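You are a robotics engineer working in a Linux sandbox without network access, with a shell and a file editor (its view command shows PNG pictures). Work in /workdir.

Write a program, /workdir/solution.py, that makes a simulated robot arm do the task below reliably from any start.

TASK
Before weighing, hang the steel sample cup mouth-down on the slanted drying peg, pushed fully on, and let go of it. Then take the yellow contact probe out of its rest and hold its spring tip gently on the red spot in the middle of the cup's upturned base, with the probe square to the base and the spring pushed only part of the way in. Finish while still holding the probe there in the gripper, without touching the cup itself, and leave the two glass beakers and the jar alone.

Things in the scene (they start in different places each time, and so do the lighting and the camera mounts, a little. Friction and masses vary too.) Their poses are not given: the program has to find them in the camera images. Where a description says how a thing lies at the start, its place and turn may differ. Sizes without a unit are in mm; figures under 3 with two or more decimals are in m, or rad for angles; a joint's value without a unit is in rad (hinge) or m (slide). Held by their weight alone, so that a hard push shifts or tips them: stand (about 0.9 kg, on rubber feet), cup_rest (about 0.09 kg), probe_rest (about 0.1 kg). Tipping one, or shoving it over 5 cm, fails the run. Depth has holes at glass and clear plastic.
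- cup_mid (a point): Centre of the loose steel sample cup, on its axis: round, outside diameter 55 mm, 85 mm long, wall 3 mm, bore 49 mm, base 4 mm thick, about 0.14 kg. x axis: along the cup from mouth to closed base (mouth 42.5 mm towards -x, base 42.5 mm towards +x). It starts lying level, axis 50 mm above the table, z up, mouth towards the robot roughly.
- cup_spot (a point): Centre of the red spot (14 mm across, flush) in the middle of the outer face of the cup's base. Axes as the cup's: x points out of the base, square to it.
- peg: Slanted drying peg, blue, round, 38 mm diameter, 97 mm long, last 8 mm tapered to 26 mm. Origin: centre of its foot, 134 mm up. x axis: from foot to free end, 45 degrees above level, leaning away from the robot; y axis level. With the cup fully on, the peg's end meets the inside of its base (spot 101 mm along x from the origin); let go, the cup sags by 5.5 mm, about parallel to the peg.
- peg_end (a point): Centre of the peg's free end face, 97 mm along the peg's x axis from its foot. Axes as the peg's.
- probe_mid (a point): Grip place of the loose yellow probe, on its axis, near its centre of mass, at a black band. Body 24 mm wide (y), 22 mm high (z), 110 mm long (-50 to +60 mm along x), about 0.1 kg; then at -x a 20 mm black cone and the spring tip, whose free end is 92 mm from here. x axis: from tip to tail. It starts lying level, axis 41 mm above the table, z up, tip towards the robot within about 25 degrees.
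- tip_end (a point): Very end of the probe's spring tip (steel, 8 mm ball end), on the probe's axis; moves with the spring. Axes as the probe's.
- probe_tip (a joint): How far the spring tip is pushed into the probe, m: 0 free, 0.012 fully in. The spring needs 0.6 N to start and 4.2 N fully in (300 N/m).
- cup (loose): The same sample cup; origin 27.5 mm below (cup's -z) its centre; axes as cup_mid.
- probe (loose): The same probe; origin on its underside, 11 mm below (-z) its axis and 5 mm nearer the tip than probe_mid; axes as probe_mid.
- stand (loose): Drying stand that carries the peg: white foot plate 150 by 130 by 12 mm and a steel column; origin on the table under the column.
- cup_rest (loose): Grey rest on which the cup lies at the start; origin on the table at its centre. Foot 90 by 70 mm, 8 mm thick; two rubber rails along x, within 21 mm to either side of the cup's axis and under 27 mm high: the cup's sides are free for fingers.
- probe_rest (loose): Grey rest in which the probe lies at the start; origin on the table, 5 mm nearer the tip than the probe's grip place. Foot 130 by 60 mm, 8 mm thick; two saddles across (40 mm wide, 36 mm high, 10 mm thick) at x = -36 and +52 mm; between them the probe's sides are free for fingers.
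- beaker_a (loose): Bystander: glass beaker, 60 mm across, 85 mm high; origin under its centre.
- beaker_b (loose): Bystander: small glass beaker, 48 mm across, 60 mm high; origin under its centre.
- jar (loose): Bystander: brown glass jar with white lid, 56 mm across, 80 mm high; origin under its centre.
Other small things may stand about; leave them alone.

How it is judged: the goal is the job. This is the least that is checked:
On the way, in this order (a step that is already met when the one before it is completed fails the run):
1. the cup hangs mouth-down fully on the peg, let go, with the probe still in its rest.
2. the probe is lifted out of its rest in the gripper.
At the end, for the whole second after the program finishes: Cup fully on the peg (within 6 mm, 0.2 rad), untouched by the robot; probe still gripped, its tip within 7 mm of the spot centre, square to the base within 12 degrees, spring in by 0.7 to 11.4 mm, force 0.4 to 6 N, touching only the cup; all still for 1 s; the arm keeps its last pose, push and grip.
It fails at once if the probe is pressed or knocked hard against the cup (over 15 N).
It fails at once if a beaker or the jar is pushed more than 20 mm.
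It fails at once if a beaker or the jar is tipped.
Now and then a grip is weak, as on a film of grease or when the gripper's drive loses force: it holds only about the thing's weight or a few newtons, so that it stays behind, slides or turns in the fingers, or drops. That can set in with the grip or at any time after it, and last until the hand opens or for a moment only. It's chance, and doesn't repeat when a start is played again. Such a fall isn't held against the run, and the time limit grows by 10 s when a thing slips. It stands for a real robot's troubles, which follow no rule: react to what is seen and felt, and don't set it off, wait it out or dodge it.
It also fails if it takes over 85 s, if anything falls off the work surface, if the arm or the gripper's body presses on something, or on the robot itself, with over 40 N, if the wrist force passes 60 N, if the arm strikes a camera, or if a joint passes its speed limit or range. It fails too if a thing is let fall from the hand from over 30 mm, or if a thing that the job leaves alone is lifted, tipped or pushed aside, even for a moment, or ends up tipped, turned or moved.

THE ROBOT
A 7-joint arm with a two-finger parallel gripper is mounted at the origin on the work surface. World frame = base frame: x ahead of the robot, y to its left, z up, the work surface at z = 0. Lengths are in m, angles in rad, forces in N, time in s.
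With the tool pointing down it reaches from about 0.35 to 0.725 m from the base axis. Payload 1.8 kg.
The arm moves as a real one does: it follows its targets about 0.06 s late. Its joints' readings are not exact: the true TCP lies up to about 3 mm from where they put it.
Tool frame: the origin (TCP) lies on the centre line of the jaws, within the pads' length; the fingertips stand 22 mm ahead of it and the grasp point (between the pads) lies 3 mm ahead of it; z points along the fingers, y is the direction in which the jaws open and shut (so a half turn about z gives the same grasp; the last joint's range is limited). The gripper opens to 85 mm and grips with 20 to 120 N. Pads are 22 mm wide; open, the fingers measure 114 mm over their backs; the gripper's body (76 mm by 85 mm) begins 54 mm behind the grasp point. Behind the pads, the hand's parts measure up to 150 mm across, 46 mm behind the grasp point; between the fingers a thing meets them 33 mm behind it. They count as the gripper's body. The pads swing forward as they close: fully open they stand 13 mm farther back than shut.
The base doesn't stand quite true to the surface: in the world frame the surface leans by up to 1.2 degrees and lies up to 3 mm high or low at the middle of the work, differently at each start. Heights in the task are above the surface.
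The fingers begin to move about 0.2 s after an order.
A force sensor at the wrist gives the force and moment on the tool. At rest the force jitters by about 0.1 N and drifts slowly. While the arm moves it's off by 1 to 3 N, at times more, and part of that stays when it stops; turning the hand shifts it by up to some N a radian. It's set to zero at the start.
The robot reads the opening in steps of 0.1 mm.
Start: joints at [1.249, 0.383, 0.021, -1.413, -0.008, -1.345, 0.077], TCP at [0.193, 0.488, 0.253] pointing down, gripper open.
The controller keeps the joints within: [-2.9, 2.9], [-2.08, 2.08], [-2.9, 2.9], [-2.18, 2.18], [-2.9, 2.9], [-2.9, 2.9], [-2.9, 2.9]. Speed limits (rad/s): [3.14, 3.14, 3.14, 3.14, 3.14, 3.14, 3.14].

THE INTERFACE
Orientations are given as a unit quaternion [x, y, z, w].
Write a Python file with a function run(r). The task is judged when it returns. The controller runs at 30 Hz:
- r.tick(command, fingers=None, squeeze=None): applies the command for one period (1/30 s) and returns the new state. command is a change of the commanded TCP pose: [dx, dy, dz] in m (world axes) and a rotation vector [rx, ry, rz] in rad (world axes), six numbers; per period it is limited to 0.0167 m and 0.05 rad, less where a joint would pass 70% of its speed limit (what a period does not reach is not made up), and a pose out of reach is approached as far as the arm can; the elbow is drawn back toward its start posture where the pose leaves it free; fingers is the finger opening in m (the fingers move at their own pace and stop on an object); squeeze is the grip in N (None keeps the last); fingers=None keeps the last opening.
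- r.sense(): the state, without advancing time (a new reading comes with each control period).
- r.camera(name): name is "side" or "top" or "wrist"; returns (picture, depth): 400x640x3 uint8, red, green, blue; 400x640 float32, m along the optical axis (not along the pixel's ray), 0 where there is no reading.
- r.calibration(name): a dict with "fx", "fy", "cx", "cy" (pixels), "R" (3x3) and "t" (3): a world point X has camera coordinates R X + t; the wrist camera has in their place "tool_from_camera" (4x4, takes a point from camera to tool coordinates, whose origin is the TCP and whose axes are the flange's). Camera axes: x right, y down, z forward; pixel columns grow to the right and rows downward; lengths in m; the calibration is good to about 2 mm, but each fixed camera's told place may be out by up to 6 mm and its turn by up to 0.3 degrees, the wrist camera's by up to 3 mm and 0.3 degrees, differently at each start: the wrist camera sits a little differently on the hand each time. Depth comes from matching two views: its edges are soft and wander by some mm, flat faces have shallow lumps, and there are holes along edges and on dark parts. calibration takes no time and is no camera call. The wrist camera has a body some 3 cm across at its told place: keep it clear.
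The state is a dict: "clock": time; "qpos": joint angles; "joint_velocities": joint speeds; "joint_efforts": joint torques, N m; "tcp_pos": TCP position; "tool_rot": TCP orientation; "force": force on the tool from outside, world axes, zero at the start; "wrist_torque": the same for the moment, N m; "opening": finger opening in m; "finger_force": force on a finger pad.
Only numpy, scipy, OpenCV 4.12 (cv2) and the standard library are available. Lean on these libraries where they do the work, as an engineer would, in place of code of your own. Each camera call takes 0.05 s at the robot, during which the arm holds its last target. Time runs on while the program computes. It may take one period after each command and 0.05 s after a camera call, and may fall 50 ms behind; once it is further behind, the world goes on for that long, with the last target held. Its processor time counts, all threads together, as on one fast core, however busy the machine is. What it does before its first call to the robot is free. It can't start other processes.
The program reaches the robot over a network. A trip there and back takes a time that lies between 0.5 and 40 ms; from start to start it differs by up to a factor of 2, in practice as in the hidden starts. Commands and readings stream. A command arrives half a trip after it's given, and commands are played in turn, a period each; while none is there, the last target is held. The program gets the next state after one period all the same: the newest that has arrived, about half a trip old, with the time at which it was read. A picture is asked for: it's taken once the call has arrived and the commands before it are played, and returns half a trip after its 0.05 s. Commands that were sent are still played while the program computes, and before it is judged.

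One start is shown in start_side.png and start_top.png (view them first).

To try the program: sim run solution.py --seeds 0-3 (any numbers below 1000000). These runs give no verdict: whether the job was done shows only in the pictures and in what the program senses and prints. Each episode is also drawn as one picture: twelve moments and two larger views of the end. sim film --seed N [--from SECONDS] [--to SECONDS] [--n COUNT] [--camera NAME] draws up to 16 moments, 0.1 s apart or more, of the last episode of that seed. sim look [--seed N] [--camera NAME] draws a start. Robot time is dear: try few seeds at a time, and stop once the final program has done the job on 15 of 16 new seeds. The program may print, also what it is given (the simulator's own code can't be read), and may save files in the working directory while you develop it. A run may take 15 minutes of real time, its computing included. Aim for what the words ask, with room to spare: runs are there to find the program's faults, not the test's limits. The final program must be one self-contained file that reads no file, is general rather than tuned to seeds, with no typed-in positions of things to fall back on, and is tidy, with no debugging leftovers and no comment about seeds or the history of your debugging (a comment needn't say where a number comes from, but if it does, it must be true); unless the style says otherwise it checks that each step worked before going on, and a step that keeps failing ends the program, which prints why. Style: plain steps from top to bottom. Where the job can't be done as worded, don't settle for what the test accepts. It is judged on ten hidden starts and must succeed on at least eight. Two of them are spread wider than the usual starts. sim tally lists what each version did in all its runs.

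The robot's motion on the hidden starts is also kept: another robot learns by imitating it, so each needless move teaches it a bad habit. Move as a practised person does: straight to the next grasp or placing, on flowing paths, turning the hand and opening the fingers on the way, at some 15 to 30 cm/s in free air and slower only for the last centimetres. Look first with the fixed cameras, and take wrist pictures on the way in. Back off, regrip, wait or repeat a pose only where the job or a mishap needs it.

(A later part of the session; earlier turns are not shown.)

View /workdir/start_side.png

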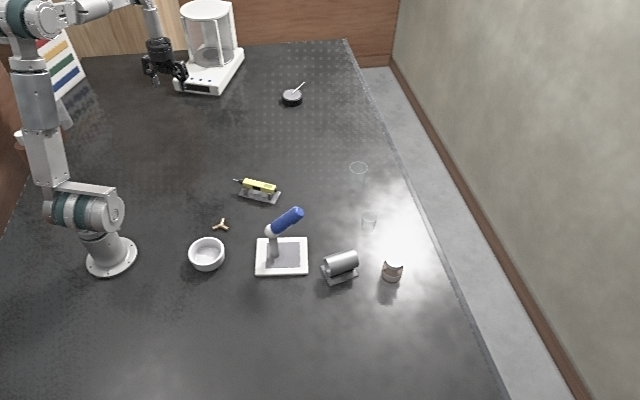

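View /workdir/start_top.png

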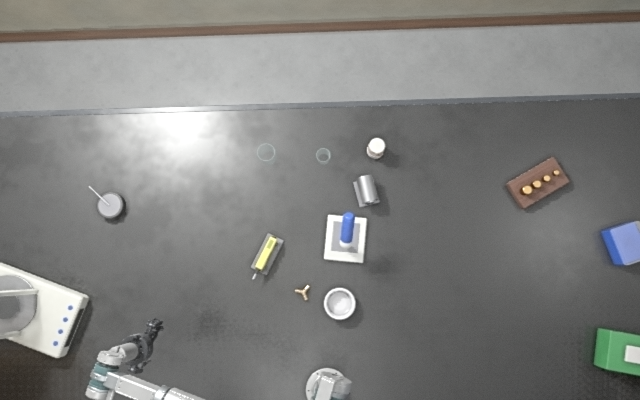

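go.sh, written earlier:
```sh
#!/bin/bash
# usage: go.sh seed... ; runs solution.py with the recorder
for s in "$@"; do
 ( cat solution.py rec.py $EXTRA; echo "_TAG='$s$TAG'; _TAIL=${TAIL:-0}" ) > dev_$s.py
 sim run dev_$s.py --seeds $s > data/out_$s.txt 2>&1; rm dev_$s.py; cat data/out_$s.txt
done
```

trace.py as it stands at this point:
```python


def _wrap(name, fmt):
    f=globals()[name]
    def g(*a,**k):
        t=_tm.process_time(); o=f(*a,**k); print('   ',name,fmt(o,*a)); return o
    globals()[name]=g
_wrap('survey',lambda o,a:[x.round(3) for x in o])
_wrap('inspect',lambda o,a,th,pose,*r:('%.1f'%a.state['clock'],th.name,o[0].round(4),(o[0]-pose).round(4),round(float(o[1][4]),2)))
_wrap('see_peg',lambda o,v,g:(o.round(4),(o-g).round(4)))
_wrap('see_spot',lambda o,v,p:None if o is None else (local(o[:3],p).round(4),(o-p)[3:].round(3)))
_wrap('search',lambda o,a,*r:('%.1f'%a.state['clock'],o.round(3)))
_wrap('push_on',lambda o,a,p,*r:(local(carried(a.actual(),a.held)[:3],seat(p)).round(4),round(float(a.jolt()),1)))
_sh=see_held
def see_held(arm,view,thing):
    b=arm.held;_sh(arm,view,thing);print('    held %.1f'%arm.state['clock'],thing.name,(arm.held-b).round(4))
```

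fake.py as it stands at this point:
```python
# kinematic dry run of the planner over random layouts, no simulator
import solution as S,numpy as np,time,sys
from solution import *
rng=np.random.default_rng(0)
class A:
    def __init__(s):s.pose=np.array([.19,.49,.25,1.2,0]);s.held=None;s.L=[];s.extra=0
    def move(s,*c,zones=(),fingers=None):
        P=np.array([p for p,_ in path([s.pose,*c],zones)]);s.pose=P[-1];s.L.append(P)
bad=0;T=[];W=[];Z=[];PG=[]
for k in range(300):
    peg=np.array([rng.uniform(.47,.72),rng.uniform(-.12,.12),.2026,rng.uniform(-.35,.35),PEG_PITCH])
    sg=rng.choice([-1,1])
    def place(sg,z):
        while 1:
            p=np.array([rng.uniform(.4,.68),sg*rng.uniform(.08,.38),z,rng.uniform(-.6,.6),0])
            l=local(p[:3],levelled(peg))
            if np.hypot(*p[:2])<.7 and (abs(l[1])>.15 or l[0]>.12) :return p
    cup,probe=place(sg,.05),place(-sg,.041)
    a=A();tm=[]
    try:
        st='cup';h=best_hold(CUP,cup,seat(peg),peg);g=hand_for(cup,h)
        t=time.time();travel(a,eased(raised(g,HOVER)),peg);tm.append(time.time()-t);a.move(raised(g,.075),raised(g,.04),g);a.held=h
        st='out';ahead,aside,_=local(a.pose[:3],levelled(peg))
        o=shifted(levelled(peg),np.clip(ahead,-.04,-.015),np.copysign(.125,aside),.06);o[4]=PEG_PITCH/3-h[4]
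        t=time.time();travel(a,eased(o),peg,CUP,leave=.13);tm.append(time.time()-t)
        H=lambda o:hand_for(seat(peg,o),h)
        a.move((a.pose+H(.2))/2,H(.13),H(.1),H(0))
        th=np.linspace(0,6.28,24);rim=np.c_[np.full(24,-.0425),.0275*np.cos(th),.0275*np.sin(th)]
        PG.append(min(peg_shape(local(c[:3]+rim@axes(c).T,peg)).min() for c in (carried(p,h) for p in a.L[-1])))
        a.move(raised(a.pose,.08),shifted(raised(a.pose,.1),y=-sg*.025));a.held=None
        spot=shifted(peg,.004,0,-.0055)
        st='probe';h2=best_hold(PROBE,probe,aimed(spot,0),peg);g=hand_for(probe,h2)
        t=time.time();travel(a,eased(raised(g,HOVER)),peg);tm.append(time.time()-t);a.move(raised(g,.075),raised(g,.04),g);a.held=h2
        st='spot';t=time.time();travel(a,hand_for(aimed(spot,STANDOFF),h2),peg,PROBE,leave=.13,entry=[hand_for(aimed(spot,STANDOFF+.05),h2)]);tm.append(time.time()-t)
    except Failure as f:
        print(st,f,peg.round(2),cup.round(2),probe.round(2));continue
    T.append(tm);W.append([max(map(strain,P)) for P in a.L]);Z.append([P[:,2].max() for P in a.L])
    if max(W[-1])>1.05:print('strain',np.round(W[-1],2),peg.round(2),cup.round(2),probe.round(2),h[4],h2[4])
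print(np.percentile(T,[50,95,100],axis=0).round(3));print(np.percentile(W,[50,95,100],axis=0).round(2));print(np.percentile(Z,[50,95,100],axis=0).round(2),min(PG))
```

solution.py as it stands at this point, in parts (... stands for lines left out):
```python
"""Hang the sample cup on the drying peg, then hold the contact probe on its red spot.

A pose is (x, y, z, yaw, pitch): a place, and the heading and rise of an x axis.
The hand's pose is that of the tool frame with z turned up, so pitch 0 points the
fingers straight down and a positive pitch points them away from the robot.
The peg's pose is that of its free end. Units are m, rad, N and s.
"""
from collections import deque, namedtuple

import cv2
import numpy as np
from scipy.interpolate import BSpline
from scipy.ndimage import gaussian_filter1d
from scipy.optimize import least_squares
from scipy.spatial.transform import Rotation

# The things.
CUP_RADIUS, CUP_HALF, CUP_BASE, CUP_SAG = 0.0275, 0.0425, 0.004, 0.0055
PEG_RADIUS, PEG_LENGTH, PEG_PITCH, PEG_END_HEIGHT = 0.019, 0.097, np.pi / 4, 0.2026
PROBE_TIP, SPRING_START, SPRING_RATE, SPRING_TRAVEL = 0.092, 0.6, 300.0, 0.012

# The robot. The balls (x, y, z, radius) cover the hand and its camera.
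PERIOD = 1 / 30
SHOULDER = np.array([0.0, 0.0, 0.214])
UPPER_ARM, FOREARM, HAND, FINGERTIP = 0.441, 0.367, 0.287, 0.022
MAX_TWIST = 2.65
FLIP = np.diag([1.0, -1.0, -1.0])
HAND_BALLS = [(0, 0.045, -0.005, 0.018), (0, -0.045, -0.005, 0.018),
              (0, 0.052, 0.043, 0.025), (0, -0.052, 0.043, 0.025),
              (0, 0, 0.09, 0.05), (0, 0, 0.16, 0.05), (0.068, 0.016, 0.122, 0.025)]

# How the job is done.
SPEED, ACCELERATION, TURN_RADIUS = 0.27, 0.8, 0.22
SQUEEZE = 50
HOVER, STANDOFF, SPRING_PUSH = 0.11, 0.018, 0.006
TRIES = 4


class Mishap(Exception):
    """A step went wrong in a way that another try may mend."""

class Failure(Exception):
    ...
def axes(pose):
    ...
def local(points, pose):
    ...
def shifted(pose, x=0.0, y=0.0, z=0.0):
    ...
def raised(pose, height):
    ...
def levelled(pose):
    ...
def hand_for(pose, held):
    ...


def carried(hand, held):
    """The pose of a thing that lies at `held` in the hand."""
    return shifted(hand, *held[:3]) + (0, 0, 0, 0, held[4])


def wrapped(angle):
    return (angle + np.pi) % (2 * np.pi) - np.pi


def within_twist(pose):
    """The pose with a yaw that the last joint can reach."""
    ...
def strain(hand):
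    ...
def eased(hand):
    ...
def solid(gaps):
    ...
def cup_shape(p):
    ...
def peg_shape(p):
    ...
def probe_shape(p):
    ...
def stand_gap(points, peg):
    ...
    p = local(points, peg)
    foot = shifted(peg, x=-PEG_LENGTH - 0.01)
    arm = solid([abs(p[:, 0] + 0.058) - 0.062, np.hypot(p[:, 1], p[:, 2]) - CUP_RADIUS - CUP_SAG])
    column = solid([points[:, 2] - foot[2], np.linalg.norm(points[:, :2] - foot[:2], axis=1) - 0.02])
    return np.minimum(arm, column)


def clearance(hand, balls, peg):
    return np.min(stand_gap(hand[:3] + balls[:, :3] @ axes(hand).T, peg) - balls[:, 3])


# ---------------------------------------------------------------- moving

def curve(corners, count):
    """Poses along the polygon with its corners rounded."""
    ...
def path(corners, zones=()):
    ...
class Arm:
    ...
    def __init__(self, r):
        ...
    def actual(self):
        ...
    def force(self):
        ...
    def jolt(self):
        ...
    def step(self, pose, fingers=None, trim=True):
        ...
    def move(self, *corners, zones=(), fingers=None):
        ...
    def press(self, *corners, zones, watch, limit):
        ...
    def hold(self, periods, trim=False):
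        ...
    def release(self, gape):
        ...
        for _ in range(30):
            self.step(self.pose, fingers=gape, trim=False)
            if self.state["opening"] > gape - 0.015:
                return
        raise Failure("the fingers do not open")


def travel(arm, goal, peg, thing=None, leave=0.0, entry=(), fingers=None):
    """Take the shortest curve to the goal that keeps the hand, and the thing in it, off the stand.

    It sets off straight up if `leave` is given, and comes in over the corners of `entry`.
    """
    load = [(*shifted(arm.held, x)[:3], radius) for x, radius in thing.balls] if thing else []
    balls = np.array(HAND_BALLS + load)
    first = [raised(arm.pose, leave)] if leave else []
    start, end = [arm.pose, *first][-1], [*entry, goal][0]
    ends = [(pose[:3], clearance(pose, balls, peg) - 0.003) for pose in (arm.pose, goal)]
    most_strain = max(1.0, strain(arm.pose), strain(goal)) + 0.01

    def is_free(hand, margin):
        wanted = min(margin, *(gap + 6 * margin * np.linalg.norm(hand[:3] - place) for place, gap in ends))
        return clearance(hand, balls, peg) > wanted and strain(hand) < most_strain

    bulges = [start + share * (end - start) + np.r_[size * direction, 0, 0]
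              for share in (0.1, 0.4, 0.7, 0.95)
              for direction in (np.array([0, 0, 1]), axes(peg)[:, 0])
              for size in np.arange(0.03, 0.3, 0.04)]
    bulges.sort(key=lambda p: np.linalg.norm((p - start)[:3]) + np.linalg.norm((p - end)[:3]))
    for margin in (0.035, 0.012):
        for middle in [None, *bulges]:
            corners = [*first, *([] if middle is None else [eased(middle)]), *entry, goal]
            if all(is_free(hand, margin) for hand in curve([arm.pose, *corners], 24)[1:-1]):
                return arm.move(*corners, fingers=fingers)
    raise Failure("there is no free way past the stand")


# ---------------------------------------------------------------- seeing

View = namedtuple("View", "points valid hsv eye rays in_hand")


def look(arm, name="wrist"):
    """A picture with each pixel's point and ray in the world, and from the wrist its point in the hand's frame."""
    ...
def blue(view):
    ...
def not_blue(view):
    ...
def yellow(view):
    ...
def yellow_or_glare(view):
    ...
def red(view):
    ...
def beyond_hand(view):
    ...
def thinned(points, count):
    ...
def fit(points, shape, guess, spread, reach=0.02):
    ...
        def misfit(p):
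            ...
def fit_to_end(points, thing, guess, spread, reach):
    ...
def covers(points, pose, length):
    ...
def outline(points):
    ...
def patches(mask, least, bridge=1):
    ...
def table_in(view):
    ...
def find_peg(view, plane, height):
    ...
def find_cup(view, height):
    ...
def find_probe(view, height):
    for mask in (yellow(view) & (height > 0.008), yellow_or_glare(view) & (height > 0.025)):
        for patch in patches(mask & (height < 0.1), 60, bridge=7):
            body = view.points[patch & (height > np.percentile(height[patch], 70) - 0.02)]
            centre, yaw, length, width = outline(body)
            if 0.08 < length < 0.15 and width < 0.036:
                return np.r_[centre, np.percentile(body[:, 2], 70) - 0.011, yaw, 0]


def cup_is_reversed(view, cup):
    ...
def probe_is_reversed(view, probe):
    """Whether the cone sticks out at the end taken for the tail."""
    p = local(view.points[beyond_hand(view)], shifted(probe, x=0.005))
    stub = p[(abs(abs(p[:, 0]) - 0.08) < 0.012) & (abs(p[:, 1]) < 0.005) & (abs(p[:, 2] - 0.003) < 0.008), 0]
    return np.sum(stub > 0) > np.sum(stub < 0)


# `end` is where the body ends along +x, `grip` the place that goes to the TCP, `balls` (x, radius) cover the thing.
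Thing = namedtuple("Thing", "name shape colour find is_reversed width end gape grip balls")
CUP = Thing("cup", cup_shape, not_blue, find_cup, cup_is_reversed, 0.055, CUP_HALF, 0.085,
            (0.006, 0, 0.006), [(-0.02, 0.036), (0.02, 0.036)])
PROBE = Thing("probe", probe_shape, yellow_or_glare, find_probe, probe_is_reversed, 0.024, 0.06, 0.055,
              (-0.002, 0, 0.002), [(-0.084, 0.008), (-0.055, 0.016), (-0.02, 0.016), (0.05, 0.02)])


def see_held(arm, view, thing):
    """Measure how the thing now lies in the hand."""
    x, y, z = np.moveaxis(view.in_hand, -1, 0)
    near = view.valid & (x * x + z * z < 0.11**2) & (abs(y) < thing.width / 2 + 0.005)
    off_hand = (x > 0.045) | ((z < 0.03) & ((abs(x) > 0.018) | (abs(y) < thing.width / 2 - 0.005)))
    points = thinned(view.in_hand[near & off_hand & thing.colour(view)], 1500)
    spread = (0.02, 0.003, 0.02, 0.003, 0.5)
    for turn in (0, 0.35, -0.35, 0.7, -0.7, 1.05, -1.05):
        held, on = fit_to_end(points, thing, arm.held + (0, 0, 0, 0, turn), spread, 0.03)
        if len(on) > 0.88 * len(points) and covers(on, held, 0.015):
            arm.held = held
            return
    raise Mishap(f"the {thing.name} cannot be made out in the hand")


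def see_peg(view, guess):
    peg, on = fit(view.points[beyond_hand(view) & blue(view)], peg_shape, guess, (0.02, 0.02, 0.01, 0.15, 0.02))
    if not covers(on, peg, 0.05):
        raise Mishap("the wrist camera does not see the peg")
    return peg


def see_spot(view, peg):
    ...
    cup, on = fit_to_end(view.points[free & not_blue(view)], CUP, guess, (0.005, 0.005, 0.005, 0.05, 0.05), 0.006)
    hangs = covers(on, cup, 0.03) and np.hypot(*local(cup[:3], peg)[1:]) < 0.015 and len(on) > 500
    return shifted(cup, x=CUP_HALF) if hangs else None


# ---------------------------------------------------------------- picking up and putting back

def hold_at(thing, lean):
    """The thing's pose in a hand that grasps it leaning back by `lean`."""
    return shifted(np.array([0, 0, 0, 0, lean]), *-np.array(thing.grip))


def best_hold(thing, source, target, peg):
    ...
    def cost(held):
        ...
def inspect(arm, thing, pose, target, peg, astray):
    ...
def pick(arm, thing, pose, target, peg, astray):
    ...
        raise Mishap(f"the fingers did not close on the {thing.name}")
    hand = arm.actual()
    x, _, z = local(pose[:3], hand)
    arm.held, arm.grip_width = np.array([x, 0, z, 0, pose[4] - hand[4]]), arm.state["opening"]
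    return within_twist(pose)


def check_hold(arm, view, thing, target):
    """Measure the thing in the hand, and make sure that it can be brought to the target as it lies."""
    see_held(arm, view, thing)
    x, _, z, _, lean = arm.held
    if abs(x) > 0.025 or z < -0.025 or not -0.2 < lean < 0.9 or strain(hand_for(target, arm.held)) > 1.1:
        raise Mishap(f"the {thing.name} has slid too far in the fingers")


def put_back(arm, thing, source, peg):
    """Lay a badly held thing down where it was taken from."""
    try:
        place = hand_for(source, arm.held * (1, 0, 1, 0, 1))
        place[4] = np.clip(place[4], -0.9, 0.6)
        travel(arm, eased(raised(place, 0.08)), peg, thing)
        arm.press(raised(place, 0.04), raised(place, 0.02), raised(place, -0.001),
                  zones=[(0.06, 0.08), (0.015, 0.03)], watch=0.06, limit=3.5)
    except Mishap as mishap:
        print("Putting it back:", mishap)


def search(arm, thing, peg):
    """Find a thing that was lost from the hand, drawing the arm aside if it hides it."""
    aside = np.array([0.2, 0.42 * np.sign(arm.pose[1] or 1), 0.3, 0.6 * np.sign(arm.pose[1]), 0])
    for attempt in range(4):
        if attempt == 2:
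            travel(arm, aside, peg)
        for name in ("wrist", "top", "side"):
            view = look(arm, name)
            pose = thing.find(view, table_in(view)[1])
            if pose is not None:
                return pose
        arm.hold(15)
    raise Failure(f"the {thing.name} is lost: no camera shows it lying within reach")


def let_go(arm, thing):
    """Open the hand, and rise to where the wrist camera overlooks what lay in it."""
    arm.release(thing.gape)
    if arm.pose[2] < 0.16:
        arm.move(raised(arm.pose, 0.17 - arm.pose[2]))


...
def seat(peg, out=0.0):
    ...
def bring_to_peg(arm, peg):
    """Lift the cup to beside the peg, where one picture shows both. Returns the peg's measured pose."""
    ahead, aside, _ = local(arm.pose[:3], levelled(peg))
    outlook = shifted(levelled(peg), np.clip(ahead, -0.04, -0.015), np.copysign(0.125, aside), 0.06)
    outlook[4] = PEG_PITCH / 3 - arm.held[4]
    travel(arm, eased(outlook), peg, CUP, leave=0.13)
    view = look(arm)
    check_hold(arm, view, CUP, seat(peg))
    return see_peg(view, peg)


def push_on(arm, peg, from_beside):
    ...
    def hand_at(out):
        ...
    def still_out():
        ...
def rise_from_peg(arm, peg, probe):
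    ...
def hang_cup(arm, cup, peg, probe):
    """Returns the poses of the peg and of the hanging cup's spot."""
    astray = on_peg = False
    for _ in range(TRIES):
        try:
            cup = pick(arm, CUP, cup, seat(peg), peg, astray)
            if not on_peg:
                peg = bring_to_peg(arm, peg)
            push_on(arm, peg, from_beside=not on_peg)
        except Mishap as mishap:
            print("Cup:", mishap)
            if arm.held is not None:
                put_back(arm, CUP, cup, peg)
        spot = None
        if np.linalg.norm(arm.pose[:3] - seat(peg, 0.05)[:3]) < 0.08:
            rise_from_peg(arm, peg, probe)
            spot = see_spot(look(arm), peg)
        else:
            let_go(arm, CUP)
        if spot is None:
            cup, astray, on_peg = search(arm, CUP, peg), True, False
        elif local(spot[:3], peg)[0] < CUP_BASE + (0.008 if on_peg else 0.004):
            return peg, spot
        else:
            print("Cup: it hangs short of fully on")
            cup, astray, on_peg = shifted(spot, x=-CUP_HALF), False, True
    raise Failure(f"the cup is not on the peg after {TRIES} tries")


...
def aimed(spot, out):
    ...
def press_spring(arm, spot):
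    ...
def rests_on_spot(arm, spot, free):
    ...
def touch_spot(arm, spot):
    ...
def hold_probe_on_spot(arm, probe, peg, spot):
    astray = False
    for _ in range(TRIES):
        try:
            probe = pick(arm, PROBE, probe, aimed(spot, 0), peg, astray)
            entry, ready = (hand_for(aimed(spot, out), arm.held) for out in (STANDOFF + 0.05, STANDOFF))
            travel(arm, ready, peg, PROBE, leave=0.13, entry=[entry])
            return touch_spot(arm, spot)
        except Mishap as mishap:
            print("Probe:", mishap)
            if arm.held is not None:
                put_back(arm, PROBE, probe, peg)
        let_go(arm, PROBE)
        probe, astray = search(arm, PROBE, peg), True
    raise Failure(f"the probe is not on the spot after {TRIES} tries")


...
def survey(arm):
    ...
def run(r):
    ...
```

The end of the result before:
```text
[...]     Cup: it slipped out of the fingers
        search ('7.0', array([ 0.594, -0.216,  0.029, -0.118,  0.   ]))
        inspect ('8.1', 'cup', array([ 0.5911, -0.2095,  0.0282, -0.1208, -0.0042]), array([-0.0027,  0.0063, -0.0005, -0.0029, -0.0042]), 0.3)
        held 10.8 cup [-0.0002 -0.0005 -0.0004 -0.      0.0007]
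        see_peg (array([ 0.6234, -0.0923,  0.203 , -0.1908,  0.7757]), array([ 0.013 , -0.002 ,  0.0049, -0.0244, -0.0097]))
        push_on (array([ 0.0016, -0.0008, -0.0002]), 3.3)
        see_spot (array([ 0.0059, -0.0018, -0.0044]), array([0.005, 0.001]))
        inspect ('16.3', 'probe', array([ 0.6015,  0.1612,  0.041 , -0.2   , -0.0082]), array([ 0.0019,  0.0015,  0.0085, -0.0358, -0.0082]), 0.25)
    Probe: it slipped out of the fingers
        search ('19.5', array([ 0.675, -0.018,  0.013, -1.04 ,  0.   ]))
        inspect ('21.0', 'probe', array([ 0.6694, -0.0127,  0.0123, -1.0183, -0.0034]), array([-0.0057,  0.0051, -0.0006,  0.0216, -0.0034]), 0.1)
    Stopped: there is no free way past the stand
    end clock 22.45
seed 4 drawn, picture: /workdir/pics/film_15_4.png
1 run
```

```bash
cd /workdir; python3 show.py 4i
```

View /workdir/pics/a.png

View /workdir/pics/b.png

View /workdir/pics/film_15_4.png

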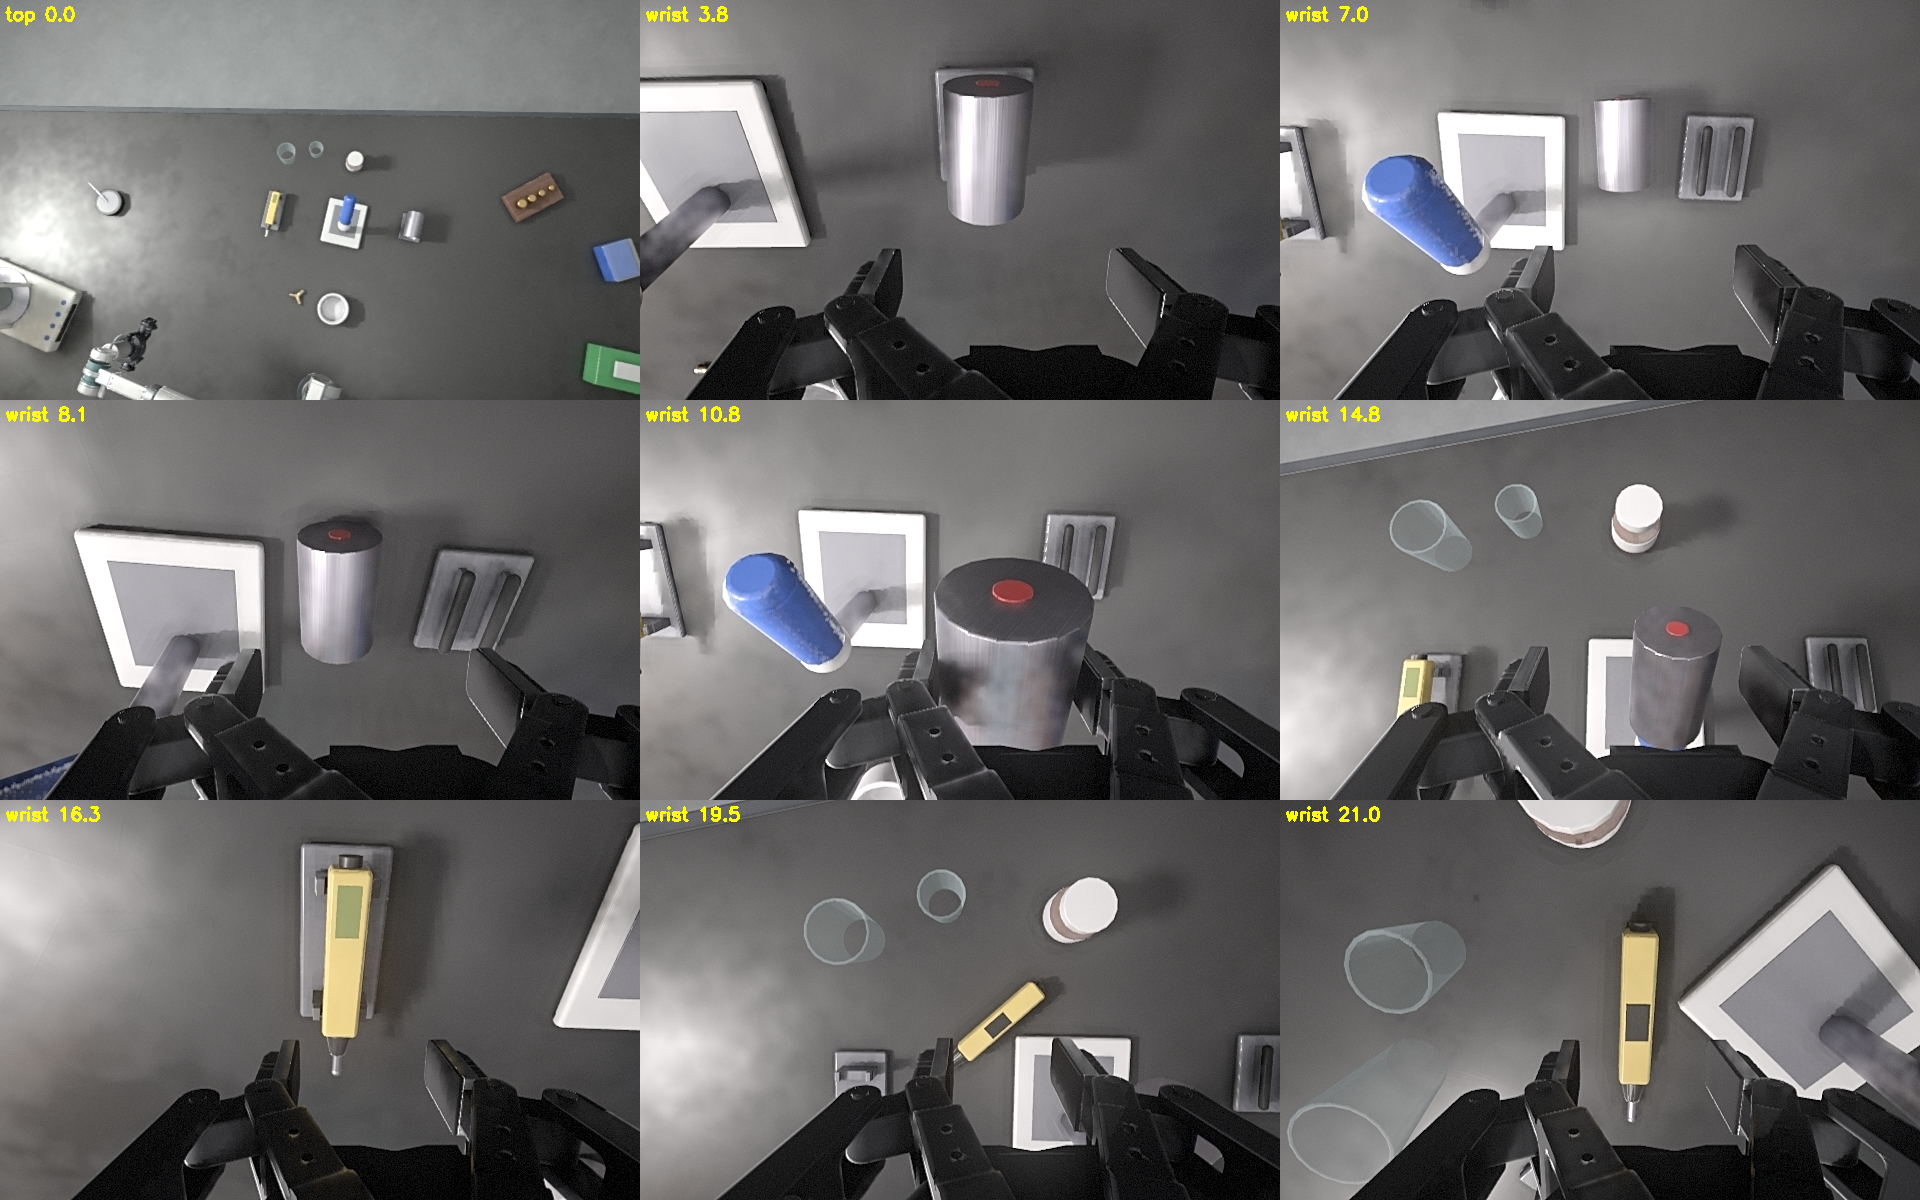

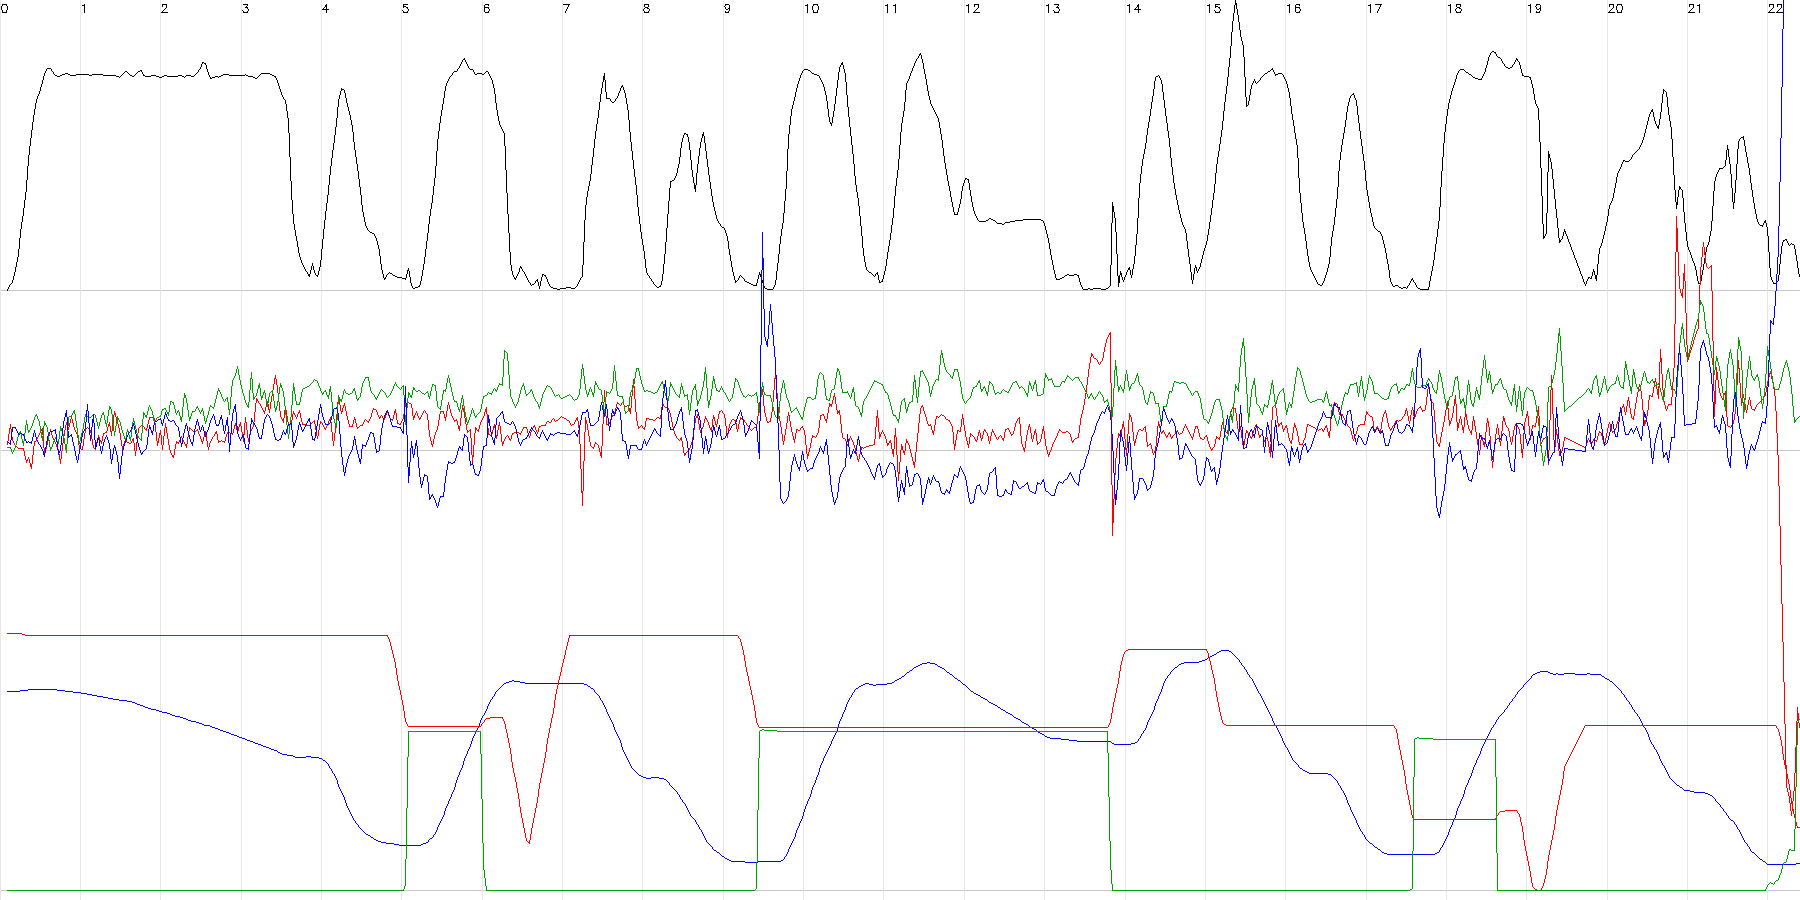

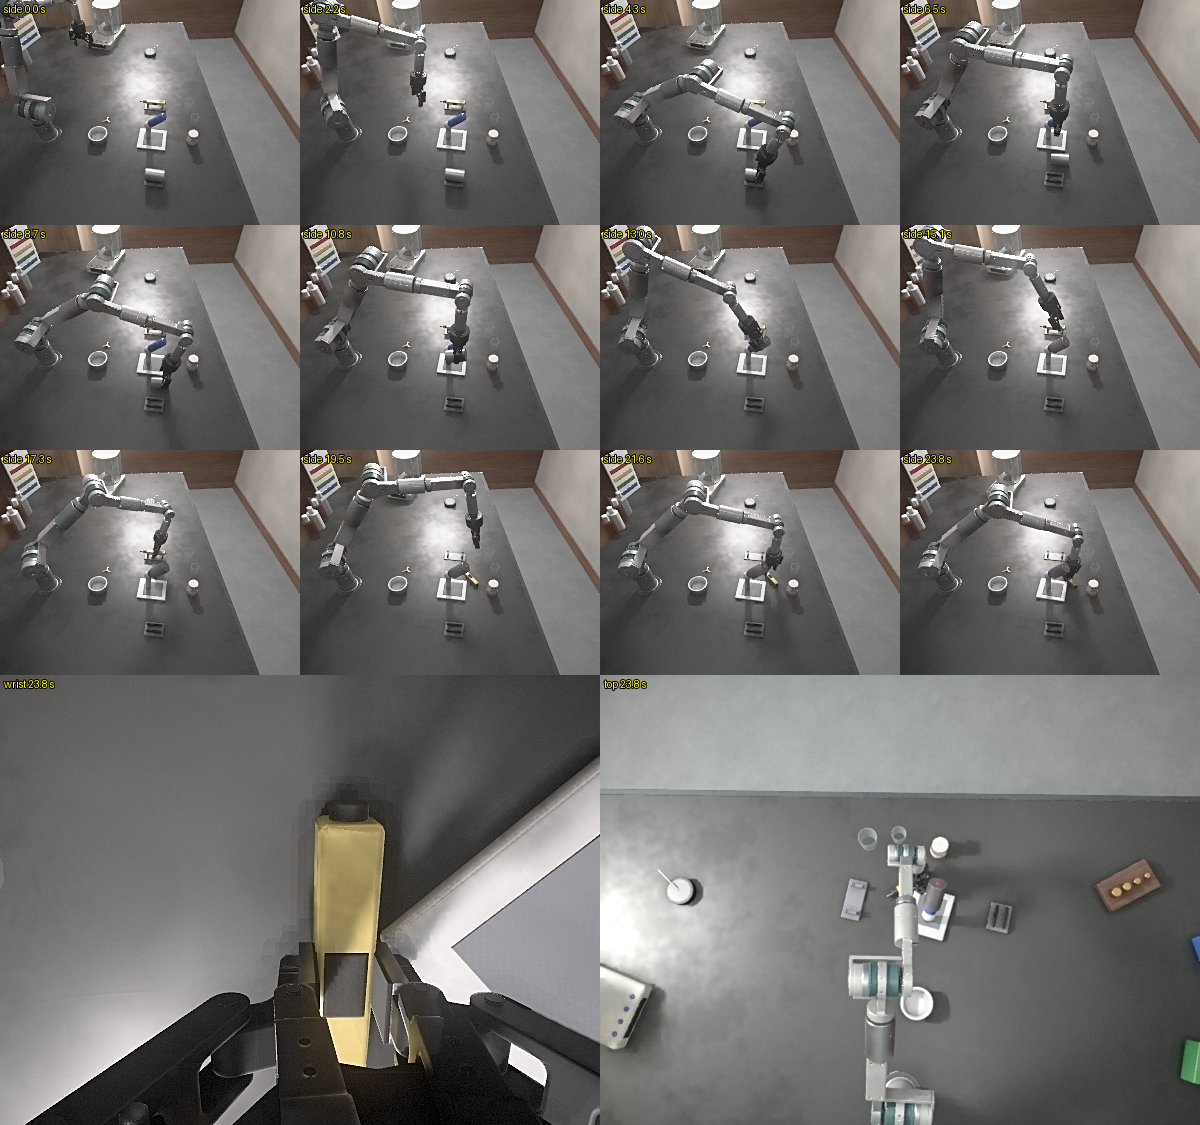

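```bash
cd /workdir; python3 - <<'E'
s=open('solution.py').read()
def rep(a,b):
    global s
    assert s.count(a)==1,a
    s=s.replace(a,b)
def between(a,b,new):
    global s
    i=s.index(a);j=s.index(b,i);s=s[:i]+new+s[j:]
rep("from collections import deque, namedtuple\n","from collections import deque, namedtuple\nfrom itertools import product\n")
between("HAND_BALLS = ","# How the job",'''HAND_BALLS = np.array([(0, 0.045, -0.005, 0.018), (0, -0.045, -0.005, 0.018),
                       (0, 0.052, 0.043, 0.025), (0, -0.052, 0.043, 0.025),
                       (0, 0, 0.08, 0.046), (0, 0, 0.12, 0.046), (0, 0, 0.16, 0.046), (0, 0, 0.2, 0.046),
                       (0, 0, 0.25, 0.05), (0.068, 0.016, 0.122, 0.025)])

''')
rep('''def wrapped(angle)''','''def held_in(hand, pose):
    """How a thing at `pose` lies in the hand once the fingers have centred it."""
    x, _, z = local(pose[:3], hand)
    return np.array([x, 0, z, 0, pose[4] - hand[4]])


def wrapped(angle)''')
rep('''def clearance(hand, balls, peg):
    return np.min(stand_gap(hand[:3] + balls[:, :3] @ axes(hand).T, peg) - balls[:, 3])
''','''def clearance(hand, peg, balls=HAND_BALLS):
    return np.min(stand_gap(hand[:3] + balls[:, :3] @ axes(hand).T, peg) - balls[:, 3])


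def headroom(hand, peg):
    """How far the hand can rise straight up without coming close to the stand."""
    least = min(0.015, clearance(hand, peg) - 0.002)
    height = 0.04
    while height < 0.125 and clearance(raised(hand, height + 0.015), peg) > least:
        height += 0.015
    return height


def clutter_gap(hand, gape, clutter):
    """Least gap between the hand, open by `gape`, and what stands on the table up to the clutter's points."""
    tips = [(x, side * (gape / 2 + 0.005), -0.014, 0.008) for x in (-0.005, 0.005) for side in (-1, 1)]
    balls = np.vstack([tips, HAND_BALLS[2:5], HAND_BALLS[-1]])
    offsets = (hand[:3] + balls[:, :3] @ axes(hand).T)[:, None] - clutter
    offsets[..., 2] = np.maximum(offsets[..., 2], 0)
    return np.min(np.linalg.norm(offsets, axis=2) - balls[:, 3:], initial=1.0)
''')
between("def travel(","# ---------------------------------------------------------------- seeing",'''def route(arm, goal, peg, thing=None, lift=False, entry=()):
    """The corners of the shortest curve to the goal that keeps the hand, and the thing in it, off the stand.

    It sets off straight up if `lift` is set, and comes in over the corners of `entry`.
    """
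    load = [(*shifted(arm.held, x)[:3], radius) for x, radius in thing.balls] if thing else []
    balls = np.vstack([HAND_BALLS, *load])
    first = [raised(arm.pose, headroom(arm.pose, peg))] if lift else []
    start, end = [arm.pose, *first][-1], [*entry, goal][0]
    ends = [(pose[:3], clearance(pose, peg, balls) - 0.003) for pose in (arm.pose, goal)]
    most_strain = max(1.0, strain(arm.pose), strain(goal)) + 0.05

    def is_free(hand, margin):
        wanted = min(margin, *(gap + 6 * margin * np.linalg.norm(hand[:3] - place) for place, gap in ends))
        return clearance(hand, peg, balls) > wanted and strain(hand) < most_strain

    along, across, _ = axes(peg).T
    bulges = [start + share * (end - start) + np.r_[size * direction, 0, 0]
              for share in (0.1, 0.4, 0.7, 0.95)
              for direction in (UP, along, 0.7 * (UP + across), 0.7 * (UP - across))
              for size in np.arange(0.03, 0.3, 0.045)]
    bulges.sort(key=lambda p: np.linalg.norm((p - start)[:3]) + np.linalg.norm((p - end)[:3]))
    for margin, middle in product((0.035, 0.012, 0.0), [None, *bulges]):
        if middle is None or clearance(middle, peg, balls) > margin:
            corners = [*first, *([] if middle is None else [middle]), *entry, goal]
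            if all(is_free(hand, margin) for hand in curve([arm.pose, *corners], 24)[1:-1]):
                return corners
    raise Failure("there is no free way past the stand")


''')
rep("FLIP = np.diag","UP = np.array([0.0, 0.0, 1.0])\nFLIP = np.diag")
rep('''    for mask in (yellow(view) & (height > 0.008), yellow_or_glare(view) & (height > 0.025)):
        for patch in patches(mask & (height < 0.1), 60, bridge=7):
            body = view.points[patch & (height > np.percentile(height[patch], 70) - 0.02)]
            centre, yaw, length, width = outline(body)
            if 0.08 < length < 0.15 and width < 0.036:
''','''    for mask, highest in ((yellow(view) & (height > 0.008), 0.1), (yellow_or_glare(view) & (height > 0.025), 0.062)):
        for patch in patches(mask & (height < 0.1), 60, bridge=7):
            top = np.percentile(height[patch], 70)
            body = view.points[patch & (height > top - 0.02)]
            centre, yaw, length, width = outline(body)
            if top < highest and 0.08 < length < 0.15 and width < 0.036:
''')
rep('''def see_peg(''','''def see_clutter(view, height, thing, pose):
    """Points on top of what stands beside the thing. Glass shows as holes in the depth."""
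    holes = cv2.erode((~view.valid & ~yellow(view)).astype(np.uint8), np.ones((7, 7), np.uint8)) > 0
    rays = thinned(view.rays[holes], 100)
    glass = view.eye + rays * (GLASS_HEIGHT / 2 - view.eye[2]) / rays[:, 2:] + UP * GLASS_HEIGHT / 2
    solids = thinned(view.points[beyond_hand(view) & (height > 0.006) & (height < 0.1)], 3000)
    points = np.vstack([glass, solids])
    x, y, _ = local(points, pose).T
    return points[(np.hypot(x, y) < 0.16) & ((abs(y) > thing.width / 2 + 0.007) | (abs(x) > 0.1))]


def see_peg(''')
rep("PROBE_TIP, SPRING_START,","GLASS_HEIGHT = 0.085\nPROBE_TIP, SPRING_START,")
between("# `end` is where","def see_held",'''# `end`: where the body ends along +x. `grip`: the place that goes to the TCP, and `slides`: how far along x
# it may be moved to get past clutter. `balls` (x, radius) cover the thing.
Thing = namedtuple("Thing", "name shape colour find is_reversed width end gape grip slides balls")
CUP = Thing("cup", cup_shape, not_blue, find_cup, cup_is_reversed, width=0.055, end=CUP_HALF, gape=0.085,
            grip=(0.006, 0, 0.006), slides=(0, -0.015, 0.015), balls=[(-0.02, 0.036), (0.02, 0.036)])
PROBE = Thing("probe", probe_shape, yellow_or_glare, find_probe, probe_is_reversed, width=0.024, end=0.06, gape=0.055,
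              grip=(-0.002, 0, 0.002), slides=(0, -0.015, 0.015, 0.03),
              balls=[(-0.084, 0.008), (-0.055, 0.016), (-0.02, 0.016), (0.05, 0.02)])


''')
between("def hold_at(","def check_hold",'''def best_grasp(thing, source, target, peg, table=0.0, clutter=np.empty((0, 3))):
    """The hand's pose for a grasp that is clear of everything, and easy both here and at the thing's target.

    The hand leans back to grasp, so that it has to lean out less at the peg.
    """
    options = []
    for lean, slide in product(np.linspace(-0.15, 0.55, 15), thing.slides):
        hand = shifted(shifted(within_twist(source), x=slide), *thing.grip) - (0, 0, 0, 0, lean)
        hand[2] = max(hand[2], table + FINGERTIP + 0.003 + 0.011 * abs(np.sin(hand[4])))
        worst = max(0.4, strain(raised(hand, 0.04)), strain(hand_for(target, held_in(hand, source))))
        cost = worst + 5 * max(0, worst - 1) + 0.2 * abs(lean - 0.25) + 8 * abs(slide)
        options += [(cost + 35 * rise, raised(hand, rise)) for rise in (0, 0.004, 0.008)]
    least, best = np.inf, None
    for cost, hand in sorted(options, key=lambda option: option[0]):
        if cost >= least:
            break
        cost += 60 * max(0, 0.012 - min(clearance(hand, peg), clearance(raised(hand, 0.03), peg)))
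        cost += 100 * max(0, 0.004 - clutter_gap(hand, thing.width + PLAY, clutter))
        if cost < least:
            least, best = cost, hand
    return best


def hover_over(grasp, peg):
    """A place above the grasp to look from, moved off the stand if need be."""
    away = np.r_[grasp[:2] - shifted(peg, x=-0.04)[:2], 0, 0, 0]
    options = [eased(raised(grasp, HOVER) + distance * away / np.linalg.norm(away))
               for distance in (0, 0.025, 0.05, 0.075)]
    return max(options, key=lambda hand: min(0.02, clearance(hand, peg)))


def inspect(arm, thing, pose, target, peg, astray):
    """Come in above the thing, and return its measured pose and the grasp for it.

    One that went astray may lie the other way round, or still roll.
    """
    for _ in range(6):
        hover = hover_over(shifted(best_grasp(thing, pose, target, peg), x=0.02 * astray), peg)
        arm.move(*route(arm, hover, peg), fingers=thing.gape)
        view = look(arm)
        plane, height = table_in(view)
        points = view.points[beyond_hand(view) & thing.colour(view) & (height > 0.008)]
        seen, on = fit(points[points[:, 2] > pose[2] - 0.012], thing.shape, pose, (0.02, 0.02, 0.02, 0.3, 0.1))
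        if not covers(on, seen, 0.06):
            raise Mishap(f"the {thing.name} is not where it was seen")
        if astray and thing.is_reversed(view, seen):
            pose = np.r_[seen[:3], seen[3] + np.pi, -seen[4]]
        elif np.linalg.norm((seen - pose)[:2]) > (0.012 if astray else 0.025):
            pose = seen
        else:
            clutter = see_clutter(view, height, thing, seen) if astray else np.empty((0, 3))
            return seen, best_grasp(thing, seen, target, peg, plane @ (*seen[:2], 1), clutter)
    raise Mishap(f"the {thing.name}'s pose is unclear")


def pick(arm, thing, pose, target, peg, astray):
    """Grip the thing, and return the pose it was taken from."""
    pose, grasp = inspect(arm, thing, pose, target, peg, astray)
    if strain(grasp) > 1.15 or clearance(grasp, peg) < -0.012:
        raise Failure(f"the {thing.name} lies where the hand cannot get at it")
    height = min(0.075, headroom(grasp, peg))
    corners = route(arm, grasp, peg, entry=[raised(grasp, height), raised(grasp, height / 2)])
    for hand, left in path([arm.pose, *corners], [(0.05, 0.08)] if astray else [(0.015, 0.08)]):
        arm.step(hand, fingers=0.0 if left < 0.001 else thing.width + PLAY)
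        if left < 0.06 and arm.jolt() > 8:
            raise Mishap(f"the hand met something on its way to the {thing.name}")
    free = arm.force()
    for _ in range(30):
        opening = arm.state["opening"]
        give = np.clip(0.0003 * (arm.state["force"][2] - free[2] - 6), 0, 0.002)
        arm.step(raised(arm.pose, give), trim=opening > thing.width + 0.008)
        if arm.state["finger_force"] > 25 and opening - arm.state["opening"] < 0.0003:
            break
    if abs(arm.state["opening"] - thing.width) > 0.004:
        raise Mishap(f"the fingers did not close on the {thing.name}")
    arm.held, arm.grip_width = held_in(arm.actual(), pose), arm.state["opening"]
    return within_twist(pose)


''')
rep("HOVER, STANDOFF, SPRING_PUSH = 0.11, 0.018, 0.006","HOVER, PLAY, STANDOFF, SPRING_PUSH = 0.11, 0.02, 0.018, 0.006")
rep("if abs(x) > 0.025 or z < -0.025 or not -0.2 < lean < 0.9 or","if not -0.045 < x < 0.028 or z < -0.03 or not -0.3 < lean < 0.9 or")
rep("travel(arm, eased(raised(place, 0.08)), peg, thing)","arm.move(*route(arm, eased(raised(place, 0.08)), peg, thing))")
rep("travel(arm, aside, peg)","arm.move(*route(arm, aside, peg))")
rep("travel(arm, eased(outlook), peg, CUP, leave=0.13)","arm.move(*route(arm, eased(outlook), peg, CUP, lift=True))")
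rep("travel(arm, ready, peg, PROBE, leave=0.13, entry=[entry])","arm.move(*route(arm, ready, peg, PROBE, lift=True, entry=[entry]))")
rep('''def let_go(arm, thing):''','''def let_go(arm, thing, peg):''')
rep('''    if arm.pose[2] < 0.16:
        arm.move(raised(arm.pose, 0.17 - arm.pose[2]))''','''    if arm.pose[2] < 0.14:
        over = hover_over(raised(arm.pose, 0.17 - HOVER - arm.pose[2]), peg)
        arm.move(raised(arm.pose, 0.04), over)''')
rep("let_go(arm, CUP)","let_go(arm, CUP, peg)");rep("let_go(arm, PROBE)","let_go(arm, PROBE, peg)")
open('solution.py','w').write(s)
t=open('trace.py').read().replace("round(float(o[1][4]),2)","held_in(o[1],o[0]).round(3),'clear %.3f'%clearance(o[1],r[1])");open('trace.py','w').write(t)
f=open('fake.py').read()
f=f.replace("h=best_hold(CUP,cup,seat(peg),peg);g=hand_for(cup,h)","t=time.time();g=best_grasp(CUP,cup,seat(peg),peg);tm.append(time.time()-t);h=held_in(g,cup)").replace("h2=best_hold(PROBE,probe,aimed(spot,0),peg);g=hand_for(probe,h2)","t=time.time();g=best_grasp(PROBE,probe,aimed(spot,0),peg);tm.append(time.time()-t);h2=held_in(g,probe)").replace("eased(raised(g,HOVER))","hover_over(g,peg)").replace("leave=.13","lift=True").replace("bad=0;","travel=lambda a,*r,**k:a.move(*route(a,*r,**k))\n")
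open('fake.py','w').write(f)
E
export OMP_NUM_THREADS=1; python3 fake.py
inj(){ (cat trace.py inj.py; echo "_INJ=$2") > x.py; TAG=i EXTRA=x.py ./go.sh $1; }
inj 4 "[(1,58,8,.003),(3,25,8,.003)]"
```

```text
strain [0.75 1.02 0.92 1.11 1.11 0.22 0.   0.  ] [ 0.49  0.    0.2  -0.11  0.79] [0.6  0.35 0.05 0.37 0.  ] [ 0.44 -0.35  0.04 -0.11  0.  ] 0.25 0.25
[[0.005 0.007 0.005 0.007 0.012 0.006]
 [0.006 0.095 0.006 0.007 0.014 0.018]
 [0.007 0.137 0.024 0.009 0.016 0.037]]
[[0.13 0.09 0.27 0.38 0.33 0.05 0.   0.2 ]
 [0.75 0.78 0.74 0.75 0.65 0.57 0.57 0.73]
 [0.8  1.02 0.92 1.11 1.11 0.67 0.67 1.03]]
[[0.25 0.17 0.26 0.29 0.28 0.29 0.15 0.3 ]
 [0.29 0.17 0.26 0.29 0.28 0.29 0.15 0.31]
 [0.32 0.17 0.26 0.29 0.28 0.29 0.15 0.35]] 0.007502360608218031
seed 4: ran (59.72 s, 0.78 s of it while the program computed)
  peaks (forces smoothed over 0.04 s; joint_speed as a share of its limit): {'wrist_N': 4.21, 'joint_speed': 0.43}
  printed:
        survey [array([ 0.547, -0.308,  0.047, -0.217,  0.   ]), array([ 0.61 , -0.09 ,  0.198, -0.166,  0.785]), array([ 0.6  ,  0.16 ,  0.032, -0.164,  0.   ])]
        inspect ('3.8', 'cup', array([ 0.556 , -0.31  ,  0.0506, -0.1989, -0.0094]), array([ 0.0094, -0.0017,  0.0036,  0.0182, -0.0094]), array([-0.004,  0.   , -0.008,  0.   ,  0.3  ]), 'clear 0.131')
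        held 6.3 cup [-0.     -0.0005 -0.0001 -0.0002 -0.0037]
        see_peg (array([ 0.6233, -0.0921,  0.2033, -0.1956,  0.7759]), array([ 0.0128, -0.0019,  0.0052, -0.0291, -0.0095]))
    Cup: it slipped out of the fingers
        see_spot None
        search ('8.9', array([ 0.705, -0.13 ,  0.028, -0.337,  0.   ]))
    Cup: the cup's pose is unclear
        search ('24.4', array([ 0.704, -0.132,  0.026, -0.338,  0.   ]))
    Cup: the cup's pose is unclear
        search ('41.3', array([ 0.704, -0.132,  0.026, -0.335,  0.   ]))
    Cup: the cup's pose is unclear
        search ('58.2', array([ 0.704, -0.132,  0.026, -0.337,  0.   ]))
    Stopped: the cup is not on the peg after 4 tries
    end clock 58.25
seed 4 drawn, picture: /workdir/pics/film_16_4.png
1 run
```

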